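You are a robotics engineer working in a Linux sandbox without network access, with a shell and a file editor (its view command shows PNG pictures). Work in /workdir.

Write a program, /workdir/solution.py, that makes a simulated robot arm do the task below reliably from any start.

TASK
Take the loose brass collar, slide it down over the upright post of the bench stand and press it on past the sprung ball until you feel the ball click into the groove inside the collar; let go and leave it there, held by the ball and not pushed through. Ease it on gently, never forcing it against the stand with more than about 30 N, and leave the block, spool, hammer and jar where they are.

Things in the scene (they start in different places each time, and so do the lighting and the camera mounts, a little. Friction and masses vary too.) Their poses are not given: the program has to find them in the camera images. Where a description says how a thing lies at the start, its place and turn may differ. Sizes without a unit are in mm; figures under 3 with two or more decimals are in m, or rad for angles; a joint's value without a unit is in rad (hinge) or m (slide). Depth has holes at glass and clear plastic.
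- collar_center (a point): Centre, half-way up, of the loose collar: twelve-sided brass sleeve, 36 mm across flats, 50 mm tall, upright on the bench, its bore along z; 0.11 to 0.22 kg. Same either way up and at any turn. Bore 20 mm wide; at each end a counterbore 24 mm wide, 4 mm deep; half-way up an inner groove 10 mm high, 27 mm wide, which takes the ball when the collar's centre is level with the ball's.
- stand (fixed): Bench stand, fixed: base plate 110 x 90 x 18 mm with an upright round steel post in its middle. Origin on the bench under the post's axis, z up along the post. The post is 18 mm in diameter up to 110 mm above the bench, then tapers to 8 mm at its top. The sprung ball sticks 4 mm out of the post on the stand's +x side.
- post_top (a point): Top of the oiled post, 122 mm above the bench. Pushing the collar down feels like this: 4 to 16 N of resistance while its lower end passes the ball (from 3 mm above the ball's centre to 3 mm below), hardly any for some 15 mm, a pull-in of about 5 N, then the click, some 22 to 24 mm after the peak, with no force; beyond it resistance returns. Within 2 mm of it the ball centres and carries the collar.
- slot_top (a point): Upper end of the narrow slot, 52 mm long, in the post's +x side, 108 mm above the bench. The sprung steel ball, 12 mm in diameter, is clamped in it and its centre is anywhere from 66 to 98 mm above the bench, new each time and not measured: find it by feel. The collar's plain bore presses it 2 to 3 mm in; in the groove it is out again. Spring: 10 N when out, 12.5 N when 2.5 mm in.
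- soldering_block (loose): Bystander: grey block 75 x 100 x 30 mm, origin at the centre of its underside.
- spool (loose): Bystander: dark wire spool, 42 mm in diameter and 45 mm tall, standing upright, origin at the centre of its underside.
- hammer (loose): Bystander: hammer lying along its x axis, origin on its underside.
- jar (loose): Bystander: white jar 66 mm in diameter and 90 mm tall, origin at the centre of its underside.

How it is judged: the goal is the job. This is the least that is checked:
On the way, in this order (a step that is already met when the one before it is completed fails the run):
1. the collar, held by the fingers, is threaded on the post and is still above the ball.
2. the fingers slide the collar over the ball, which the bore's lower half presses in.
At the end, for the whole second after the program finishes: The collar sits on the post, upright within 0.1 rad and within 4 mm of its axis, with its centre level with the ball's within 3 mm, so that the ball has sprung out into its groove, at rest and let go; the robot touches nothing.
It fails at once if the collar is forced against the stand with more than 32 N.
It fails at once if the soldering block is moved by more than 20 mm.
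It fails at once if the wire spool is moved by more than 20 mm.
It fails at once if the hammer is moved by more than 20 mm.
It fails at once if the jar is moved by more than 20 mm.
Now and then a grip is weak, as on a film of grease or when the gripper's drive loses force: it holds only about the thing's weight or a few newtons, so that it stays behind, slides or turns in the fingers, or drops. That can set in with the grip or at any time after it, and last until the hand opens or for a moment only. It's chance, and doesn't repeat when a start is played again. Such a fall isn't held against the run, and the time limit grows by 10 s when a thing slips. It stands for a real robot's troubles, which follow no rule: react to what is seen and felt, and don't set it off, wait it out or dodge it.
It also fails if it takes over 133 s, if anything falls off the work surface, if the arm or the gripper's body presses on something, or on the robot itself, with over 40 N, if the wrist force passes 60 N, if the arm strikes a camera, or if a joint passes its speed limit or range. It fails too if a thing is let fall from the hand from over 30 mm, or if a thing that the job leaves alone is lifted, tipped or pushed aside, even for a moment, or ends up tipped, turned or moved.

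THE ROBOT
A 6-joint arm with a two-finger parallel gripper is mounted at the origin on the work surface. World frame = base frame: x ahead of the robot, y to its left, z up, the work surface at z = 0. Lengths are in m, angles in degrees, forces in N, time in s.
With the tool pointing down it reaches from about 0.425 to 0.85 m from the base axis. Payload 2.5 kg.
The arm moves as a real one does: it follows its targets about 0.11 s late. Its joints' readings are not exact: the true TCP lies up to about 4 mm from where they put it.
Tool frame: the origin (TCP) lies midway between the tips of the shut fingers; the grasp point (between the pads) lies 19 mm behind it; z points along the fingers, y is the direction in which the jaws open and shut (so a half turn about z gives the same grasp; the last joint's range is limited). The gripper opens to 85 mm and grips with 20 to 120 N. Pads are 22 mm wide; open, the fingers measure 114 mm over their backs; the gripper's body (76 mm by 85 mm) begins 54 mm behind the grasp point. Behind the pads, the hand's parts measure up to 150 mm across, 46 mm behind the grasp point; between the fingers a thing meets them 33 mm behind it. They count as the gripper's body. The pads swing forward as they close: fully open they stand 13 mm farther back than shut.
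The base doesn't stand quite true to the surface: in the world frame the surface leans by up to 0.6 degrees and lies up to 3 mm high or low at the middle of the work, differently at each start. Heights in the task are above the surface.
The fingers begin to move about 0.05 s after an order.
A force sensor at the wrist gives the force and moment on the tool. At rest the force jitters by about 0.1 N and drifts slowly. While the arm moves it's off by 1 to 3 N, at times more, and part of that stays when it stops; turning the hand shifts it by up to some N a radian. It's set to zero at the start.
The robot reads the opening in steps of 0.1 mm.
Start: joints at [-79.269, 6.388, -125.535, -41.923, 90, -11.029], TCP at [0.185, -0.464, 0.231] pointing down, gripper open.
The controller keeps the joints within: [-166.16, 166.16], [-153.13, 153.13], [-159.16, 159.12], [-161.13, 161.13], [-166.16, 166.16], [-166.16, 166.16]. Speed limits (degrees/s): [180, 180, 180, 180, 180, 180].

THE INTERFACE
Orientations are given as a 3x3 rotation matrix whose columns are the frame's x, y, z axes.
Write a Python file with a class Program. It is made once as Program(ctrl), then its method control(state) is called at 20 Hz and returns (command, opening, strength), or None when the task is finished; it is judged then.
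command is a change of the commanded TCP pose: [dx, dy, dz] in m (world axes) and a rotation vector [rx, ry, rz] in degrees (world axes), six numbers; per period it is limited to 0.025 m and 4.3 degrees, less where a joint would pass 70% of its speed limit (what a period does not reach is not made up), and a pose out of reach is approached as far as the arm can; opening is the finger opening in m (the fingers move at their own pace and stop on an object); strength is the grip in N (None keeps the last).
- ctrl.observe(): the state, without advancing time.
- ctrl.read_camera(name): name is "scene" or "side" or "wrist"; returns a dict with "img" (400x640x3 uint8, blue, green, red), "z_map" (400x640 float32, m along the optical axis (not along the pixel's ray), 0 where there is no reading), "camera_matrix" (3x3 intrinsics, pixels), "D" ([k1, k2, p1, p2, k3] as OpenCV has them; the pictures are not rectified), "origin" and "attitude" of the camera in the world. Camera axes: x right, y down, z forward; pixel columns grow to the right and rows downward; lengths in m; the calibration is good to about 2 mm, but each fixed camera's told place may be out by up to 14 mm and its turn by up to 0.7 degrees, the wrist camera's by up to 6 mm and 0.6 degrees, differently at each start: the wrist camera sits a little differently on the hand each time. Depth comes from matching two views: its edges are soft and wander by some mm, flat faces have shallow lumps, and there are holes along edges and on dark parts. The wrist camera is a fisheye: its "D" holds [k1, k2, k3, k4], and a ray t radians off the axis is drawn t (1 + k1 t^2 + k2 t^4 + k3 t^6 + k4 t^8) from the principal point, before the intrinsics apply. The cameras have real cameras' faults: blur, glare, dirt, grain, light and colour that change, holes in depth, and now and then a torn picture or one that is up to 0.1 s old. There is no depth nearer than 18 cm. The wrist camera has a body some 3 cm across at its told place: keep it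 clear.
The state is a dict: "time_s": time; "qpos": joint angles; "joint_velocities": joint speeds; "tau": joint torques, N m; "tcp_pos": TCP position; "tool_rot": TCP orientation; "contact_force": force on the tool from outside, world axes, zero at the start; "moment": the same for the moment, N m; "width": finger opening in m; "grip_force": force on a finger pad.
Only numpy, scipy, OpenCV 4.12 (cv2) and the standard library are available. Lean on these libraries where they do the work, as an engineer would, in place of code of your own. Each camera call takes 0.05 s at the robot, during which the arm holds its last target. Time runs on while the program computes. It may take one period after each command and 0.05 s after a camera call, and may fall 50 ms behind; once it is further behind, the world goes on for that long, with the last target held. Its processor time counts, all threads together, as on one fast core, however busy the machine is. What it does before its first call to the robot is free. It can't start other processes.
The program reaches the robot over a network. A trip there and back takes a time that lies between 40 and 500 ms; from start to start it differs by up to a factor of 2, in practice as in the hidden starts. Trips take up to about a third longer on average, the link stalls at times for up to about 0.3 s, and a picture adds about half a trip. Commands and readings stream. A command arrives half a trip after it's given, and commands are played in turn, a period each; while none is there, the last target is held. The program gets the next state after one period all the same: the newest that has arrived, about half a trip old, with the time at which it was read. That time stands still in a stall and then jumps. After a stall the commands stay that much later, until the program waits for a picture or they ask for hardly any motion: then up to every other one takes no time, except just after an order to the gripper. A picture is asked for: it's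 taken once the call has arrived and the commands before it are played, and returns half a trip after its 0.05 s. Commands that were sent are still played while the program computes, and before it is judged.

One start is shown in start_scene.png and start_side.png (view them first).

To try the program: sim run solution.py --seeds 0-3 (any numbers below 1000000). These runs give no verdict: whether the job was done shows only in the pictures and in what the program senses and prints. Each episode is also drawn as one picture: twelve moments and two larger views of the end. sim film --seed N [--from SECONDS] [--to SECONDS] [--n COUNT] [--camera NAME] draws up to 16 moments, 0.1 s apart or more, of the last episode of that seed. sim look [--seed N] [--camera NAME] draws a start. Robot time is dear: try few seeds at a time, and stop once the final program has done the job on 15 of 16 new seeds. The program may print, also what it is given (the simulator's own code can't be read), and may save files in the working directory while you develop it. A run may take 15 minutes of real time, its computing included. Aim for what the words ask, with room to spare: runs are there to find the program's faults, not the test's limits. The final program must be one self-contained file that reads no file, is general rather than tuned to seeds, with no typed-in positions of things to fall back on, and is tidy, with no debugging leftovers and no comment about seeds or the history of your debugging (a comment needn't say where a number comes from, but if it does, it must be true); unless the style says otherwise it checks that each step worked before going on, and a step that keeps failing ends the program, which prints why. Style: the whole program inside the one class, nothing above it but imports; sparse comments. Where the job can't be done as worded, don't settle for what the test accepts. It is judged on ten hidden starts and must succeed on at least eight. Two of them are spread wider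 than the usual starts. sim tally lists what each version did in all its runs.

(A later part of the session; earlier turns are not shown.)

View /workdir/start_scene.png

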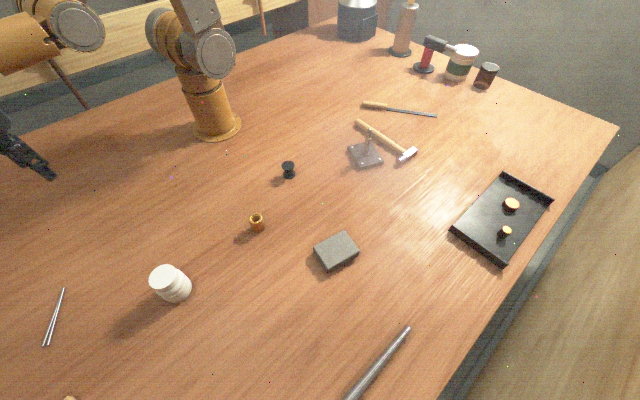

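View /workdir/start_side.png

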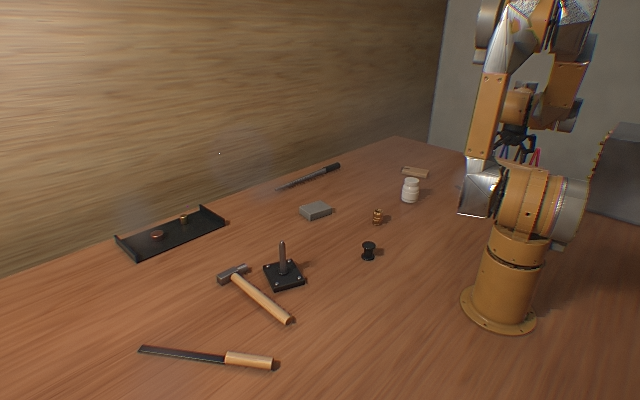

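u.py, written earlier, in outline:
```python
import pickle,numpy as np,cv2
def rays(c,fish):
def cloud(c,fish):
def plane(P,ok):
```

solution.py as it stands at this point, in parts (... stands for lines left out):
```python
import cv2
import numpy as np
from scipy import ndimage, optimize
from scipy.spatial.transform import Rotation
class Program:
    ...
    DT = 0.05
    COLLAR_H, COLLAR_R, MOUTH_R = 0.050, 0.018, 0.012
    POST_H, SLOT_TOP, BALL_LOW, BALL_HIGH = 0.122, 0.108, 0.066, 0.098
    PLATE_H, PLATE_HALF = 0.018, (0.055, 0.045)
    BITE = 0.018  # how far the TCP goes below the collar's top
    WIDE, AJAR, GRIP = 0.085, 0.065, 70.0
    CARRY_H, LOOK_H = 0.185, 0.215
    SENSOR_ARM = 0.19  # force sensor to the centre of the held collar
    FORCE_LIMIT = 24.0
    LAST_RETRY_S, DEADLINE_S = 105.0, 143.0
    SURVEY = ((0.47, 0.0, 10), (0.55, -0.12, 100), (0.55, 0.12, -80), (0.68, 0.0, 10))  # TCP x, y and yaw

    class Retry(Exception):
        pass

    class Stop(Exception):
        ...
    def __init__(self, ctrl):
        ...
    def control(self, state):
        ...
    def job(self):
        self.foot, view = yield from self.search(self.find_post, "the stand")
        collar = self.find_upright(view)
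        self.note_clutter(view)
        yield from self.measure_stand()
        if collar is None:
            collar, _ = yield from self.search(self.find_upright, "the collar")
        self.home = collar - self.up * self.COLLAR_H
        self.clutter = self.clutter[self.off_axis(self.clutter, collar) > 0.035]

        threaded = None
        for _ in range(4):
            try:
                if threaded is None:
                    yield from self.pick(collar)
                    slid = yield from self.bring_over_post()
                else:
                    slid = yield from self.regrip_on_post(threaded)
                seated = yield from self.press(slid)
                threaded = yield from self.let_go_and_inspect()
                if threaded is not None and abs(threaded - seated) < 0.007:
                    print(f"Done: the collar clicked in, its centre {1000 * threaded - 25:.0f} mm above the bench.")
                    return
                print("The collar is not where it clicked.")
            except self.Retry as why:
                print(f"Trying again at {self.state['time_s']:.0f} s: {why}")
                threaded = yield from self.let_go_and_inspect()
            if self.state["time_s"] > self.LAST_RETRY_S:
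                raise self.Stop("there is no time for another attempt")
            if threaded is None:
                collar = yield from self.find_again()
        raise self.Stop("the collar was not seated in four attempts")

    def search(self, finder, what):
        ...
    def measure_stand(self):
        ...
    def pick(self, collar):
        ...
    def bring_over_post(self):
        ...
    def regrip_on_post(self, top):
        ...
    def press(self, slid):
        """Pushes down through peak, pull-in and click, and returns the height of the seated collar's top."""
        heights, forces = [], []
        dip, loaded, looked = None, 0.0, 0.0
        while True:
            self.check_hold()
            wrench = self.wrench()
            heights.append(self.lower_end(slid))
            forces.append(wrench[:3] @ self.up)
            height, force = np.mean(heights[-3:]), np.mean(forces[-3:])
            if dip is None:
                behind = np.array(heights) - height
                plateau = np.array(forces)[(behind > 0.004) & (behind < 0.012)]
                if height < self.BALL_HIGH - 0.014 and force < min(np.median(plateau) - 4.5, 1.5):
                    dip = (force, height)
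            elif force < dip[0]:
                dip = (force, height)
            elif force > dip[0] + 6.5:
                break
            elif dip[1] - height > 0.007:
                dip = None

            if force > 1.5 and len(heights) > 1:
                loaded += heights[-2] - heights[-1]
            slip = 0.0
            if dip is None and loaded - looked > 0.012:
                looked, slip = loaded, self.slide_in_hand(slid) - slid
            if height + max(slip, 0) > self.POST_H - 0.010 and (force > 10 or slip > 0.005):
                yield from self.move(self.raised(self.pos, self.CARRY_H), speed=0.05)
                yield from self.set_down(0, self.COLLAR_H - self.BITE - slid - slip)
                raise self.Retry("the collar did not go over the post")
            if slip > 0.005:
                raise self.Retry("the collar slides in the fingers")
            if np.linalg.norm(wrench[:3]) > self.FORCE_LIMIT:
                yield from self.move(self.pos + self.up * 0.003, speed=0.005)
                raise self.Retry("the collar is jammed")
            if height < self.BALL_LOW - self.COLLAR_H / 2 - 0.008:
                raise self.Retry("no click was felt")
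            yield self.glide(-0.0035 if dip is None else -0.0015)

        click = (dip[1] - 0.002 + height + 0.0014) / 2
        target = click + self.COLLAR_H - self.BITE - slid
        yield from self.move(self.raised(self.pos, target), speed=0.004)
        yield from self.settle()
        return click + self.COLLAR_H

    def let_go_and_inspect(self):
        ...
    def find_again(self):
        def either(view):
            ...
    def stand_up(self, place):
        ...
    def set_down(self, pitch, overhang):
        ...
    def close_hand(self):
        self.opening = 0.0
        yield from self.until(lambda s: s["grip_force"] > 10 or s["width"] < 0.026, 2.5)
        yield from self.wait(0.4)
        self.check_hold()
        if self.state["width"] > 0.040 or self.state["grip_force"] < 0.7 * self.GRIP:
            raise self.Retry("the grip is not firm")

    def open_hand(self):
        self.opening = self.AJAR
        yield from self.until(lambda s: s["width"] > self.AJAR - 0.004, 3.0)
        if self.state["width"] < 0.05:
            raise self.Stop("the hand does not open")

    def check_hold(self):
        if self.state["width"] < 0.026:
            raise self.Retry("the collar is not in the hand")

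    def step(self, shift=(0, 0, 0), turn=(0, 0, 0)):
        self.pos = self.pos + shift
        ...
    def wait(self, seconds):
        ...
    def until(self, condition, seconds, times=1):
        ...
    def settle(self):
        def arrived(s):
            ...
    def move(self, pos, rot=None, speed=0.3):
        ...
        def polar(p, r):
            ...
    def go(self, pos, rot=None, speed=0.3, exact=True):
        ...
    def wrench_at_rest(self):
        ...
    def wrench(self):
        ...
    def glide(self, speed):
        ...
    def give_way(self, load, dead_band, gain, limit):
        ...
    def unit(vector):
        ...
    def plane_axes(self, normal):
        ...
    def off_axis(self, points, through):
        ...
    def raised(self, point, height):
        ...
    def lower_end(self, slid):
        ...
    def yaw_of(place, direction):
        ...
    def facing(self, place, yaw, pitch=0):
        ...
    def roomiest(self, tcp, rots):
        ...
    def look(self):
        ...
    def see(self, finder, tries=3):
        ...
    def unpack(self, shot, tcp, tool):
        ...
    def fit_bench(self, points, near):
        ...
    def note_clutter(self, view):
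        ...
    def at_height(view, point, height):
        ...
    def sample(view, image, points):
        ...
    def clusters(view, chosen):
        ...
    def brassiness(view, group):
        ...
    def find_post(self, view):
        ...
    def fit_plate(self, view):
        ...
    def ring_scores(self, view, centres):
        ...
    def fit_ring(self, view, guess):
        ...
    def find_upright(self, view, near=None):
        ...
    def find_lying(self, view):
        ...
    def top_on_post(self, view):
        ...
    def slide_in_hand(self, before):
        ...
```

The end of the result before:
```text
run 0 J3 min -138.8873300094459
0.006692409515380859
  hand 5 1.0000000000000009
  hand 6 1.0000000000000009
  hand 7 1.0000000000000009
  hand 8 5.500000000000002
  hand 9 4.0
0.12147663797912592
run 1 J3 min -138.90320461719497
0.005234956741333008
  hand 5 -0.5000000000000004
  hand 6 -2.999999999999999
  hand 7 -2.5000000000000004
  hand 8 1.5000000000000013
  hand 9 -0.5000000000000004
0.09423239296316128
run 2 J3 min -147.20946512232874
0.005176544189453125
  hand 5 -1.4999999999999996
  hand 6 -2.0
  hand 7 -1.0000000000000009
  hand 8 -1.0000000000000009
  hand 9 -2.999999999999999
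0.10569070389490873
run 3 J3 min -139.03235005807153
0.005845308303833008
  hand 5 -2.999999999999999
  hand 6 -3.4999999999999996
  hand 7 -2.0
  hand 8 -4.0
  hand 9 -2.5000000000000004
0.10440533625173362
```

```bash
cd /workdir; python3 - <<'E'
s=open('solution.py').read()
def rep(a,b):
    global s
    assert s.count(a)==1,(a,s.count(a)); s=s.replace(a,b)
rep("    LAST_RETRY_S, DEADLINE_S = 105.0, 143.0","    DEADLINE_S = 143.0")
rep("""            if self.state["time_s"] > self.LAST_RETRY_S:
                raise self.Stop("there is no time for another attempt")
""","")
rep("""                if threaded is not None and abs(threaded - seated) < 0.007:""","""                # A short slip in the fingers leaves the collar higher than reckoned, but never lower.
                if threaded is not None and -0.007 < threaded - seated < 0.015:""")
s=s.replace("slip > 0.005","slip > 0.007")
rep("""            if slip > 0.007:
""","""            if slip > 0.007 or (loaded > 0.006 and height < self.SLOT_TOP and self.grip_is_weak()):
""")
rep("""self.state["grip_force"] < 0.7 * self.GRIP:""","self.grip_is_weak():")
rep("    def check_hold(self):","""    def grip_is_weak(self):
        return self.state["grip_force"] < 0.7 * self.GRIP

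    def check_hold(self):""")
open('solution.py','w').write(s)
E
cat solution.py devtail.py > dev.py; sim run dev.py --seeds 5-8
```

```text
seed 5: ran (62.38 s, 0.14 s of it while the program computed)
  peaks (forces smoothed over 0.04 s; joint_speed as a share of its limit): {'wrist_N': 10.04, 'joint_speed': 0.58}
  printed:
    data/r004.pkl
    t 25.0 slide 0.0 grip 72
    t 49.0 slide 0.0 grip 72
    seated top 99.4 rest force [-0.2717 -0.0342  0.1463]
    top 0.09741956898757001
    Done: the collar clicked in, its centre 72 mm above the bench.
seed 6: ran (50.04 s, 0.18 s of it while the program computed)
  peaks (forces smoothed over 0.04 s; joint_speed as a share of its limit): {'wrist_N': 10.09, 'joint_speed': 0.5}
  printed:
    data/r006.pkl
    t 22.3 slide -3.0 grip 70
    t 38.4 slide -2.5 grip 70
    seated top 116.1 rest force [-0.9972  0.8592 -0.2796]
    top 0.11687399158742227
    Done: the collar clicked in, its centre 92 mm above the bench.
seed 7: ran (54.29 s, 0.2 s of it while the program computed)
  peaks (forces smoothed over 0.04 s; joint_speed as a share of its limit): {'wrist_N': 9.19, 'joint_speed': 0.43}
  printed:
    data/r007.pkl
    t 22.0 slide -1.5 grip 70
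    t 42.0 slide -1.5 grip 70
    seated top 99.0 rest force [ 1.0618 -0.4529  0.7311]
    top 0.09794374562825235
    Done: the collar clicked in, its centre 73 mm above the bench.
seed 8: ran (97.65 s, 0.12 s of it while the program computed)
  peaks (forces smoothed over 0.04 s; joint_speed as a share of its limit): {'wrist_N': 12.24, 'joint_speed': 0.53}
  printed:
    data/r005.pkl
    t 27.5 slide 1.0 grip 47
    Trying again at 49 s: the collar slides in the fingers
    top 0.1200300779051453
    t 87.3 slide 0.5 grip 70
    seated top 100.9 rest force [-2.1382 -0.987  -0.3187]
    top 0.09804780759856717
    Done: the collar clicked in, its centre 73 mm above the bench.
seed 5 drawn, picture: /workdir/pics/film_9_5.png
seed 6 drawn, picture: /workdir/pics/film_9_6.png
seed 7 drawn, picture: /workdir/pics/film_9_7.png
seed 8 drawn, picture: /workdir/pics/film_9_8.png
4 run
```

```bash
cd /workdir; cat > g.py <<'E'
from u import *
import sys
rows=[]
for a in sys.argv[1:]:
    d=pickle.load(open('data/r%03d.pkl'%int(a),'rb'))
    t0,tare,top=d['mark']; L=[l for l in d['log'] if l[0]['time_s']>=t0]
    t=np.array([l[0]['time_s'] for l in L]);p=np.array([l[0]['tcp_pos'] for l in L]);F=np.array([l[0]['contact_force'] for l in L])-tare
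    dep=(top-p)@d['up']*1000
    rows.append(plot([(t,F[:,i]) for i in range(3)]+[(t,np.array([l[0]['grip_force'] for l in L])/10),(t,np.maximum(dep,0)/10)],xs=5,h=max(200,min(330,1400//(len(sys.argv)-1))),title=a))
cv2.imwrite('o.png',np.vstack(rows))
E
python3 g.py 4 6 7 5
```

View /workdir/o.png

View /workdir/pics/film_9_8.png

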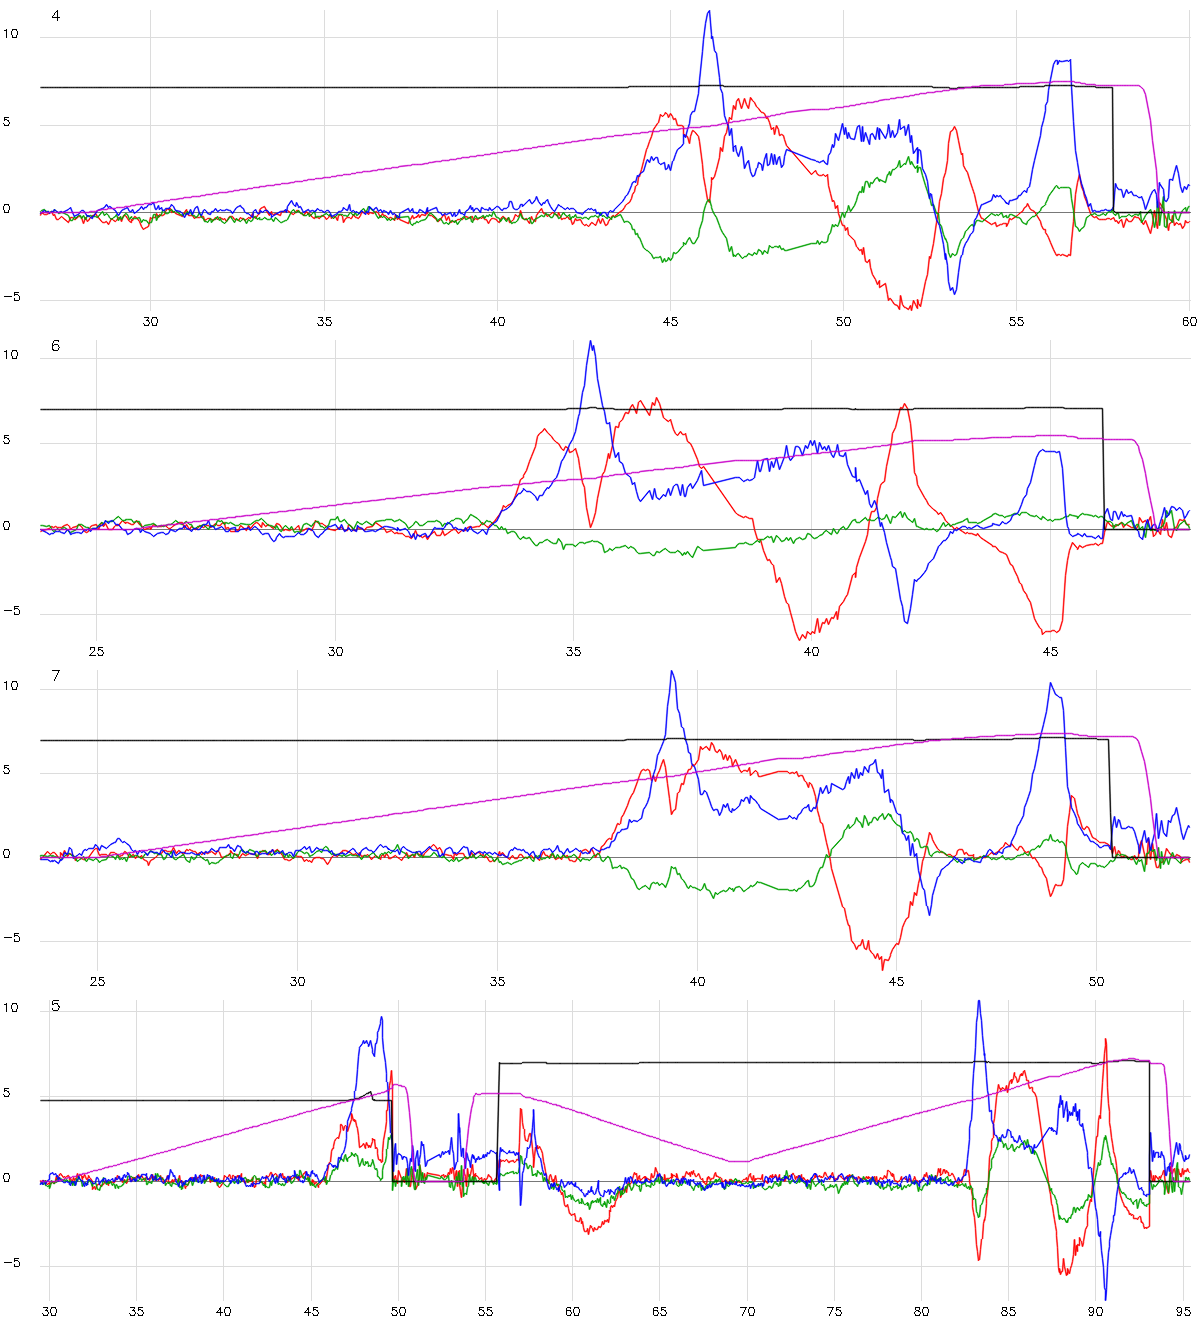

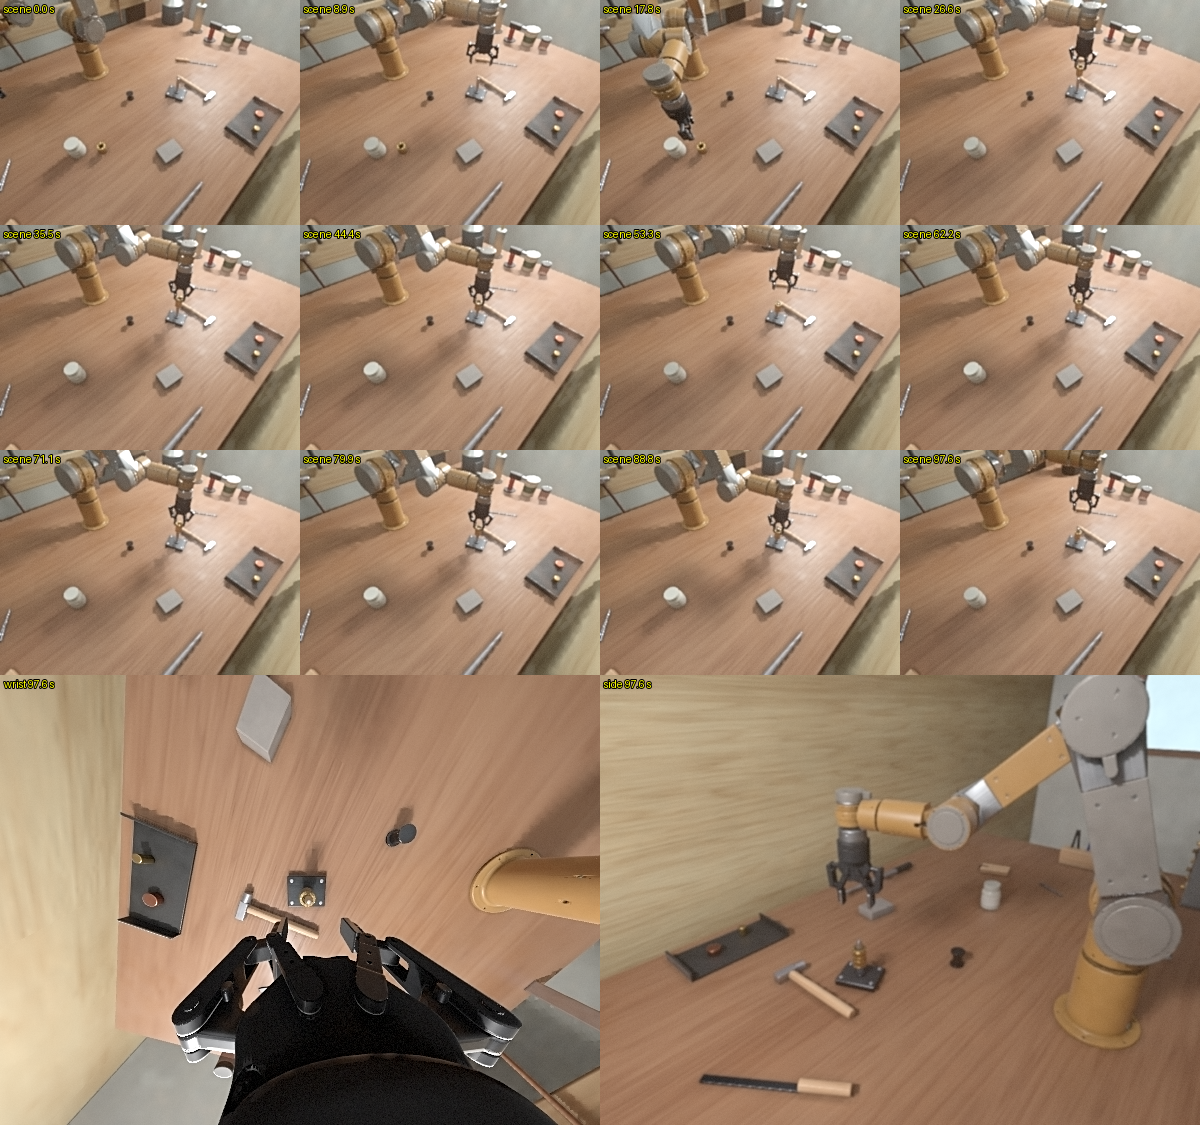

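```bash
cd /workdir; sed -i 's/elif force > dip\[0\] + 6.5:/elif force > max(dip[0] + 6.5, 2.0):/' solution.py
cat > faultA.py <<'E'

_Dev = Program
class Program(_Dev):
    # lays the collar on its side once, as after a drop
    done=False
    def bring_over_post(self):
        if not self.done:
            self.done=True
            yield from self.go(self.home+self.up*0.1,self.facing(self.home,40,50))
            yield from self.go(self.home+self.up*0.045,speed=0.1)
            yield from self.open_hand()
            yield from self.wait(1)
            yield from self.move(self.raised(self.pos,self.CARRY_H))
            self.opening=0
        return (yield from super().bring_over_post())
    def find_lying(self,v):
        r=super().find_lying(v); print('t %.1f lying'%self.state['time_s'],r); return r
E
cat > faultB.py <<'E'

_Dev = Program
class Program(_Dev):
    # lets the collar fall down the post once
    done=False
    def glide(self,speed):
        if not self.done and self.lower_end(0)<0.112:
            self.done=True; self.n=0
        if self.done and self.n<12:
            self.n+=1; self.opening=0.045 if self.n<12 else 0
        return super().glide(speed)
E
cat solution.py devtail.py faultA.py > devA.py; cat solution.py devtail.py faultB.py > devB.py; sim run devA.py --seeds 9; sim run devB.py --seeds 7
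```

```text
seed 9: ran (116.02 s, 0.27 s of it while the program computed)
  peaks (forces smoothed over 0.04 s; joint_speed as a share of its limit): {'wrist_N': 10.23, 'joint_speed': 0.66}
  printed:
    data/r008.pkl
    Trying again at 33 s: the collar is not in the hand
    top None
    top None
    t 37.6 lying None
    t 40.7 lying (array([0.5418, 0.1351, 0.017 ]), array([0.6554, 0.7553, 0.    ]))
    t 43.5 lying (array([0.5397, 0.1336, 0.0176]), array([0.7083, 0.7059, 0.    ]))
    t 75.7 slide 0.0 grip 70
    t 102.5 slide -2.5 grip 70
    seated top 93.7 rest force [1.2997 0.8558 0.6205]
    top 0.09141913372184376
    Done: the collar clicked in, its centre 66 mm above the bench.
seed 9 drawn, picture: /workdir/pics/film_10_9.png
1 run
seed 7: ran (72.43 s, 0.12 s of it while the program computed)
  peaks (forces smoothed over 0.04 s; joint_speed as a share of its limit): {'wrist_N': 11.01, 'joint_speed': 0.43}
  printed:
    data/r009.pkl
    t 21.9 slide -2.0 grip 70
    Trying again at 29 s: the collar is not in the hand
    top 0.12232842867511728
    t 61.4 slide 0.0 grip 70
    seated top 99.5 rest force [ 4.2524 -2.2186 -3.0357]
    top 0.09788377699191156
    Done: the collar clicked in, its centre 73 mm above the bench.
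seed 7 drawn, picture: /workdir/pics/film_11_7.png
1 run
```

```bash
cd /workdir; python3 g.py 8 9; sim film --seed 9 --from 40 --to 70 --n 16 --camera side; python3 - <<'E'
from u import *
d=pickle.load(open('data/r008.pkl','rb'))
q=np.array([l[0]['qpos'] for l in d['log']]);print(q.min(0),q.max(0))
ims=[x[0]['img'] for x in d['pics']][4:13]
print([round(x[1]['time_s'],1) for x in d['pics']])
cv2.imwrite('i.png',np.vstack([np.hstack(ims[j:j+3]) for j in (0,3,6)]))
E
```

View /workdir/o.png

View /workdir/i.png

```text
picture: /workdir/pics/part_0_9.png
[ -79.2728   -3.9808 -139.7352 -149.3865   68.0769  -81.4021] [ 12.9973  85.829  -63.1341  25.8068 133.6363  88.5987]
[4.5, 8.6, 13.6, 18.1, 36.2, 36.8, 37.6, 40.7, 43.5, 65.3, 68.4, 75.7, 102.5, 114.4]
```

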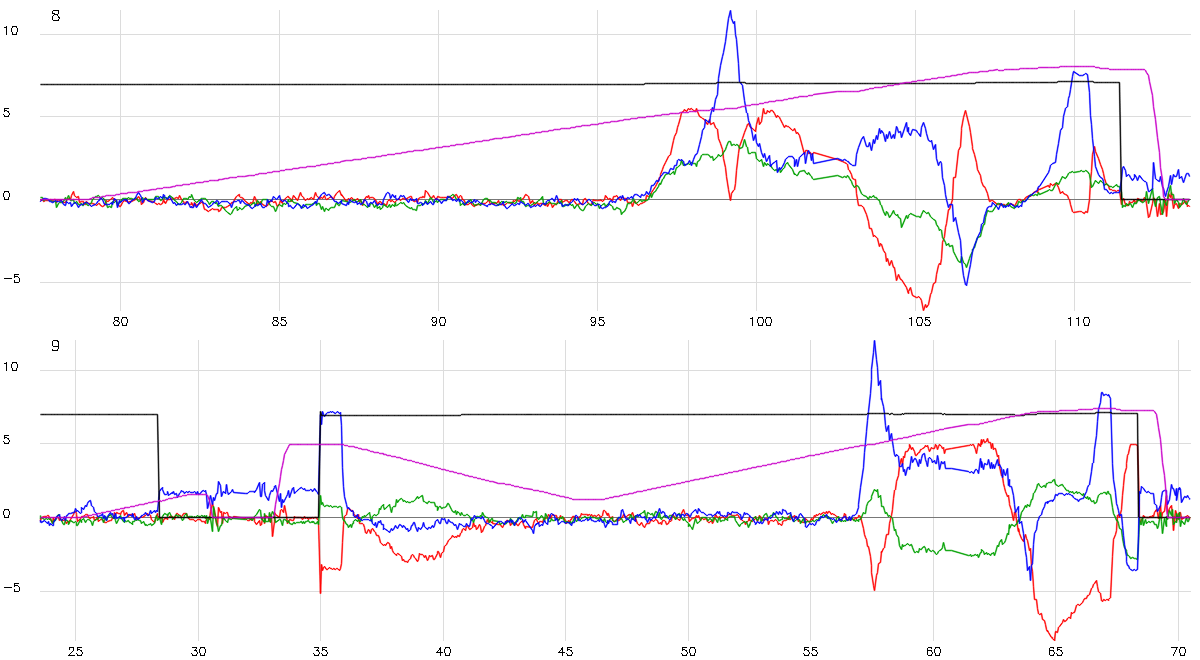

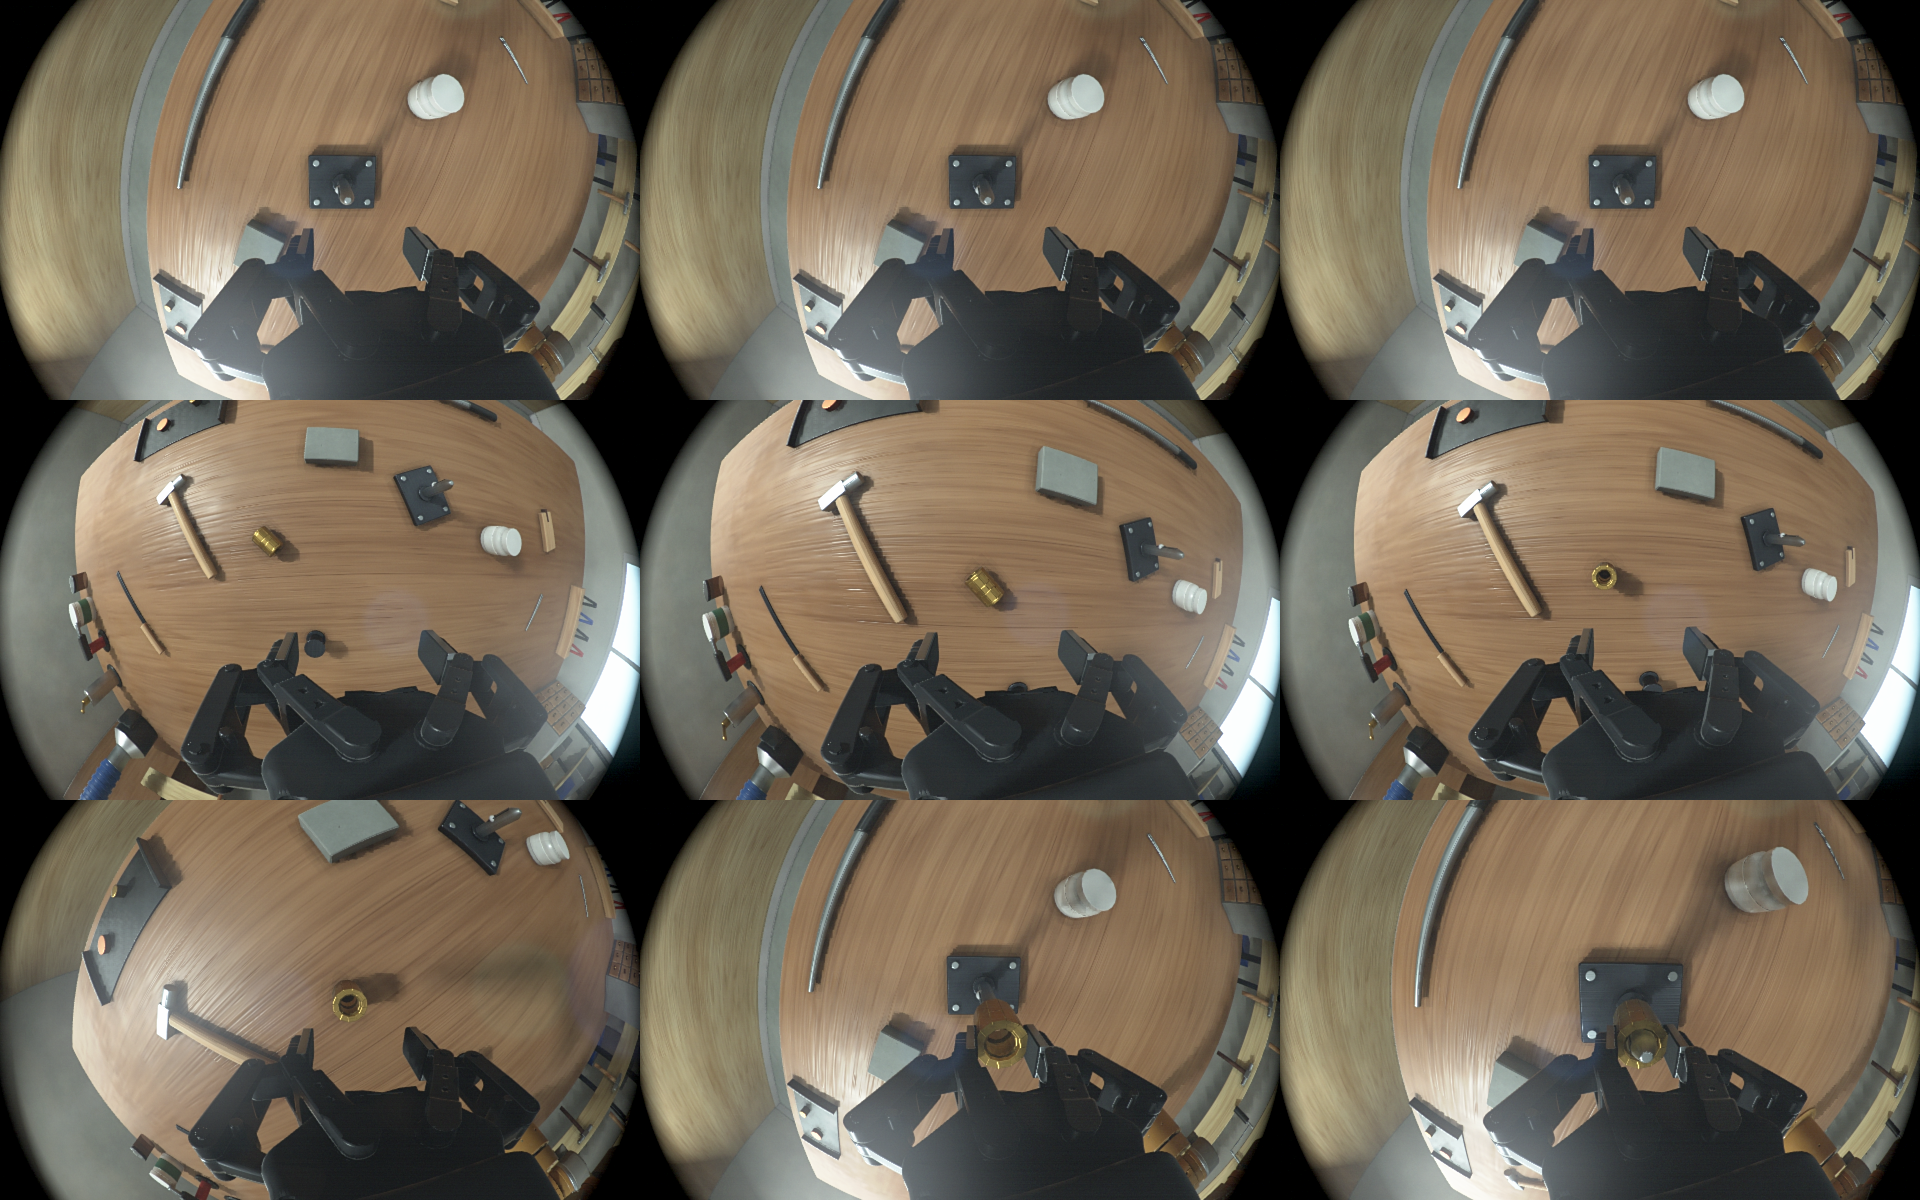

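View /workdir/pics/part_0_9.png

```bash
cd /workdir; python3 - <<'E'
from u import *
d=pickle.load(open('data/r008.pkl','rb'))
for l in d['log'][::20]:
    s=l[0]
    if 20<s['time_s']<66: print('%.1f'%s['time_s'],s['qpos'].round(),s['tcp_pos'],s['contact_force'].round(1),round(s['width']*1000))
E
```

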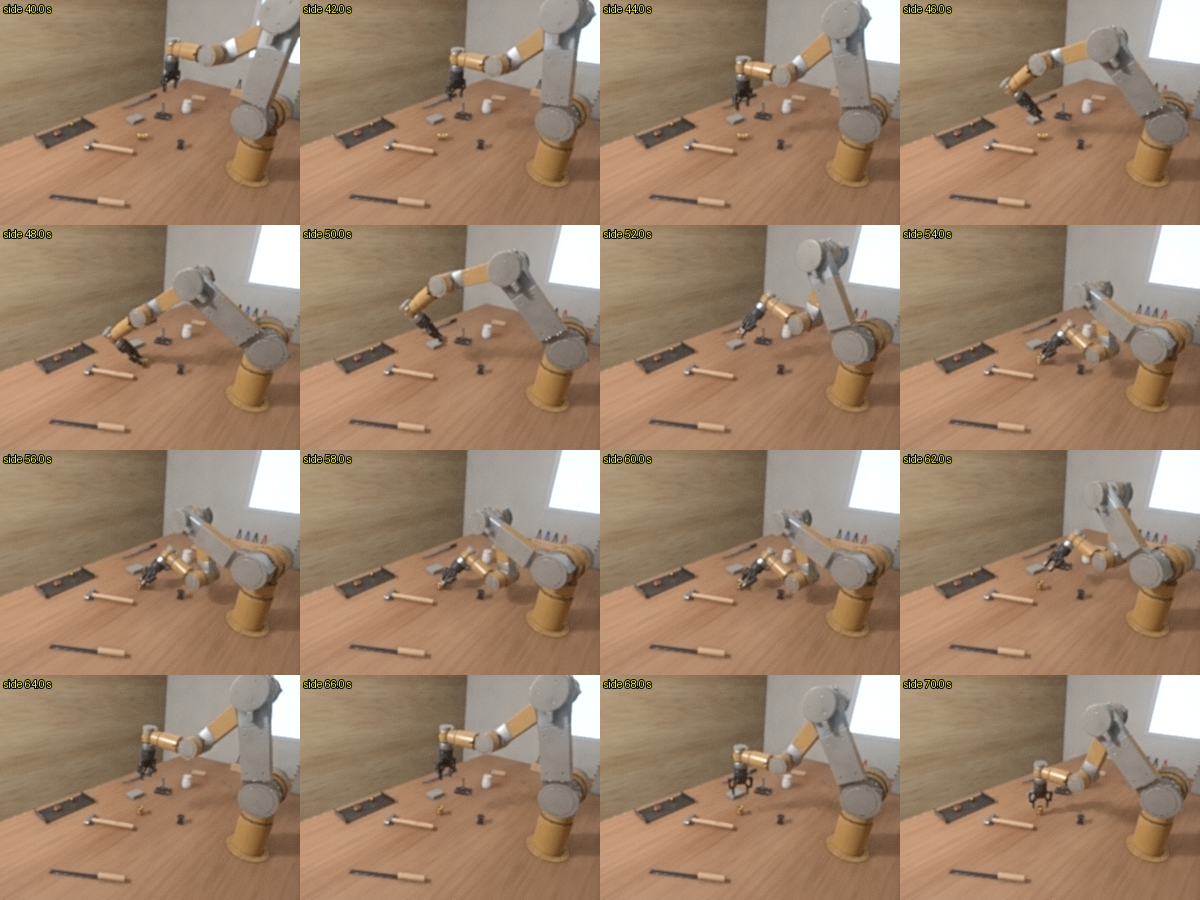

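```text
20.8 [   5.   47. -117.  -73.   90.   43.] [0.5534 0.1481 0.0322] [ 0.7  1.1 -0.9] 34
21.8 [   5.   47. -117.  -73.   90.   43.] [0.5533 0.1481 0.0321] [0.3 1.  3.5] 34
22.7 [   5.   25. -116.  -50.   90.   43.] [0.5528 0.148  0.1623] [-1.2  0.7 -2.6] 34
23.7 [   7.   32. -127.  -84.   85.   19.] [0.5567 0.1482 0.1606] [-1.1  2.1 -1.7] 34
24.8 [  -9.   75. -126. -147.  124.  -38.] [0.5569 0.1452 0.1005] [-3.5  2.3 -1.2] 34
25.8 [ -10.   76. -126. -147.  127.  -40.] [0.5553 0.1458 0.0988] [-3.4  2.1 -0.9] 34
26.7 [ -10.   85. -119. -149.  127.  -40.] [0.5544 0.1458 0.0467] [-3.7  2.3 -2.4] 34
27.8 [ -10.   86. -118. -149.  127.  -40.] [0.5547 0.1459 0.0443] [-3.2  2.4  0.8] 65
28.8 [ -10.   86. -118. -149.  127.  -40.] [0.5547 0.1457 0.044 ] [-3.6  2.3  0.8] 65
29.6 [ -10.   79. -124. -148.  127.  -40.] [0.5551 0.1455 0.083 ] [-4.1  2.5  1. ] 65
30.8 [  -9.   57. -135. -138.  122.  -36.] [0.5628 0.1334 0.1847] [-2.6  3.2  0.9] 9
31.8 [  -9.   36. -122.  -89.   86.    9.] [ 0.6195 -0.0199  0.1825] [-2.4  3.9  0.4] 0
32.8 [-23.  33. -97. -39.  89.  44.] [ 0.6331 -0.1676  0.1828] [ 0.5 -1.  -0.8] 0
33.7 [-23.  33. -96. -38.  90.  44.] [ 0.6353 -0.1717  0.1851] [ 0.1 -0.4 -0.7] 0
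34.7 [-23.  33. -96. -38.  90.  44.] [ 0.6352 -0.1717  0.185 ] [ 0.2 -0.5 -0.6] 65
37.9 [-23.  30. -94. -34.  90.  44.] [ 0.6357 -0.1716  0.2151] [-0.2 -0.  -0.2] 65
38.9 [ -17.   14. -112.  -36.   90.   17.] [ 0.5574 -0.0715  0.245 ] [-1.7  0.6  0.3] 85
39.9 [ -12.   -3. -125.  -32.   90.  -10.] [0.4703 0.0001 0.2711] [-1.2  2.4 -0.5] 85
41.6 [ -10.   -0. -125.  -34.   90.   -8.] [0.4792 0.0123 0.2603] [-0.7  2.5  0.4] 85
42.6 [   4.   21. -117.  -47.   90.    2.] [0.5433 0.1345 0.1855] [-1.4  2.7 -0.2] 85
44.2 [   4.   21. -113.  -40.   90.   -1.] [0.5444 0.1355 0.187 ] [-1.1  2.3  0.6] 65
45.2 [ 12.  41. -66.  22.  71. -23.] [0.5415 0.1354 0.1833] [-2.8  2.6 -2.2] 65
46.3 [ 13.  47. -70.  14.  68. -24.] [0.5407 0.1337 0.1063] [-3.9  3.4 -1.8] 65
47.3 [ 13.  55. -73.   2.  68. -24.] [0.5397 0.1336 0.0149] [-2.9  2.8 -1.7] 65
48.2 [ 13.  55. -73.   2.  68. -24.] [0.54   0.1337 0.0149] [-3.5  3.6  2.9] 34
49.3 [ 13.  54. -73.   4.  68. -24.] [0.5374 0.1332 0.0247] [-2.6  3.6 -4.3] 34
50.3 [ 13.  42. -63.  25.  68. -24.] [0.5424 0.1343 0.184 ] [-2.6  3.3 -2.3] 34
51.3 [   6.   22. -113.  -41.   88.  -47.] [0.5491 0.1401 0.1875] [-3.   2.7 -1.9] 34
52.3 [ -11.   37. -135.  -97.  132.  -68.] [0.5579 0.1452 0.1873] [-4.3  1.7 -0.7] 34
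53.3 [ -11.   61. -130. -115.  133.  -68.] [0.5551 0.1457 0.08  ] [-4.7  2.4 -2.3] 34
54.2 [ -12.   70. -125. -120.  133.  -68.] [0.5546 0.1457 0.034 ] [-4.6  2.1 -0.8] 34
55.3 [ -12.   70. -125. -120.  133.  -68.] [0.5543 0.1458 0.0328] [-4.1  1.8 -1.2] 34
56.3 [ -12.   71. -125. -120.  133.  -68.] [0.5543 0.1458 0.0297] [-4.   1.8 -1.3] 34
57.3 [ -12.   72. -125. -121.  133.  -68.] [0.5543 0.1457 0.0269] [-4.   1.9 -0.9] 34
58.3 [ -12.   72. -124. -121.  133.  -68.] [0.5543 0.1457 0.0246] [-4.4  2.3 -1. ] 34
59.3 [ -12.   73. -124. -121.  133.  -68.] [0.5545 0.1458 0.0221] [-4.9  1.8  1.4] 34
60.3 [ -12.   73. -124. -121.  133.  -68.] [0.5543 0.1456 0.0199] [-4.   1.6  1.1] 65
61.3 [ -15.   65. -132. -117.  134.  -73.] [0.5405 0.1171 0.0524] [-4.3  2.   1.2] 65
62.2 [ -16.   38. -139.  -97.  134.  -74.] [0.5396 0.1141 0.168 ] [-4.4  2.3  0.6] 65
63.3 [  -9.   27. -139.  -96.  116.  -50.] [0.5392 0.1144 0.2133] [-4.   2.1  0. ] 65
64.2 [   2.   16. -117.  -42.   90.    2.] [0.539  0.115  0.2141] [-1.4  2.2 -0.1] 65
66.0 [   2.   16. -116.  -42.   90.    4.] [0.5412 0.116  0.2158] [-1.1  3.   0.4] 65
```

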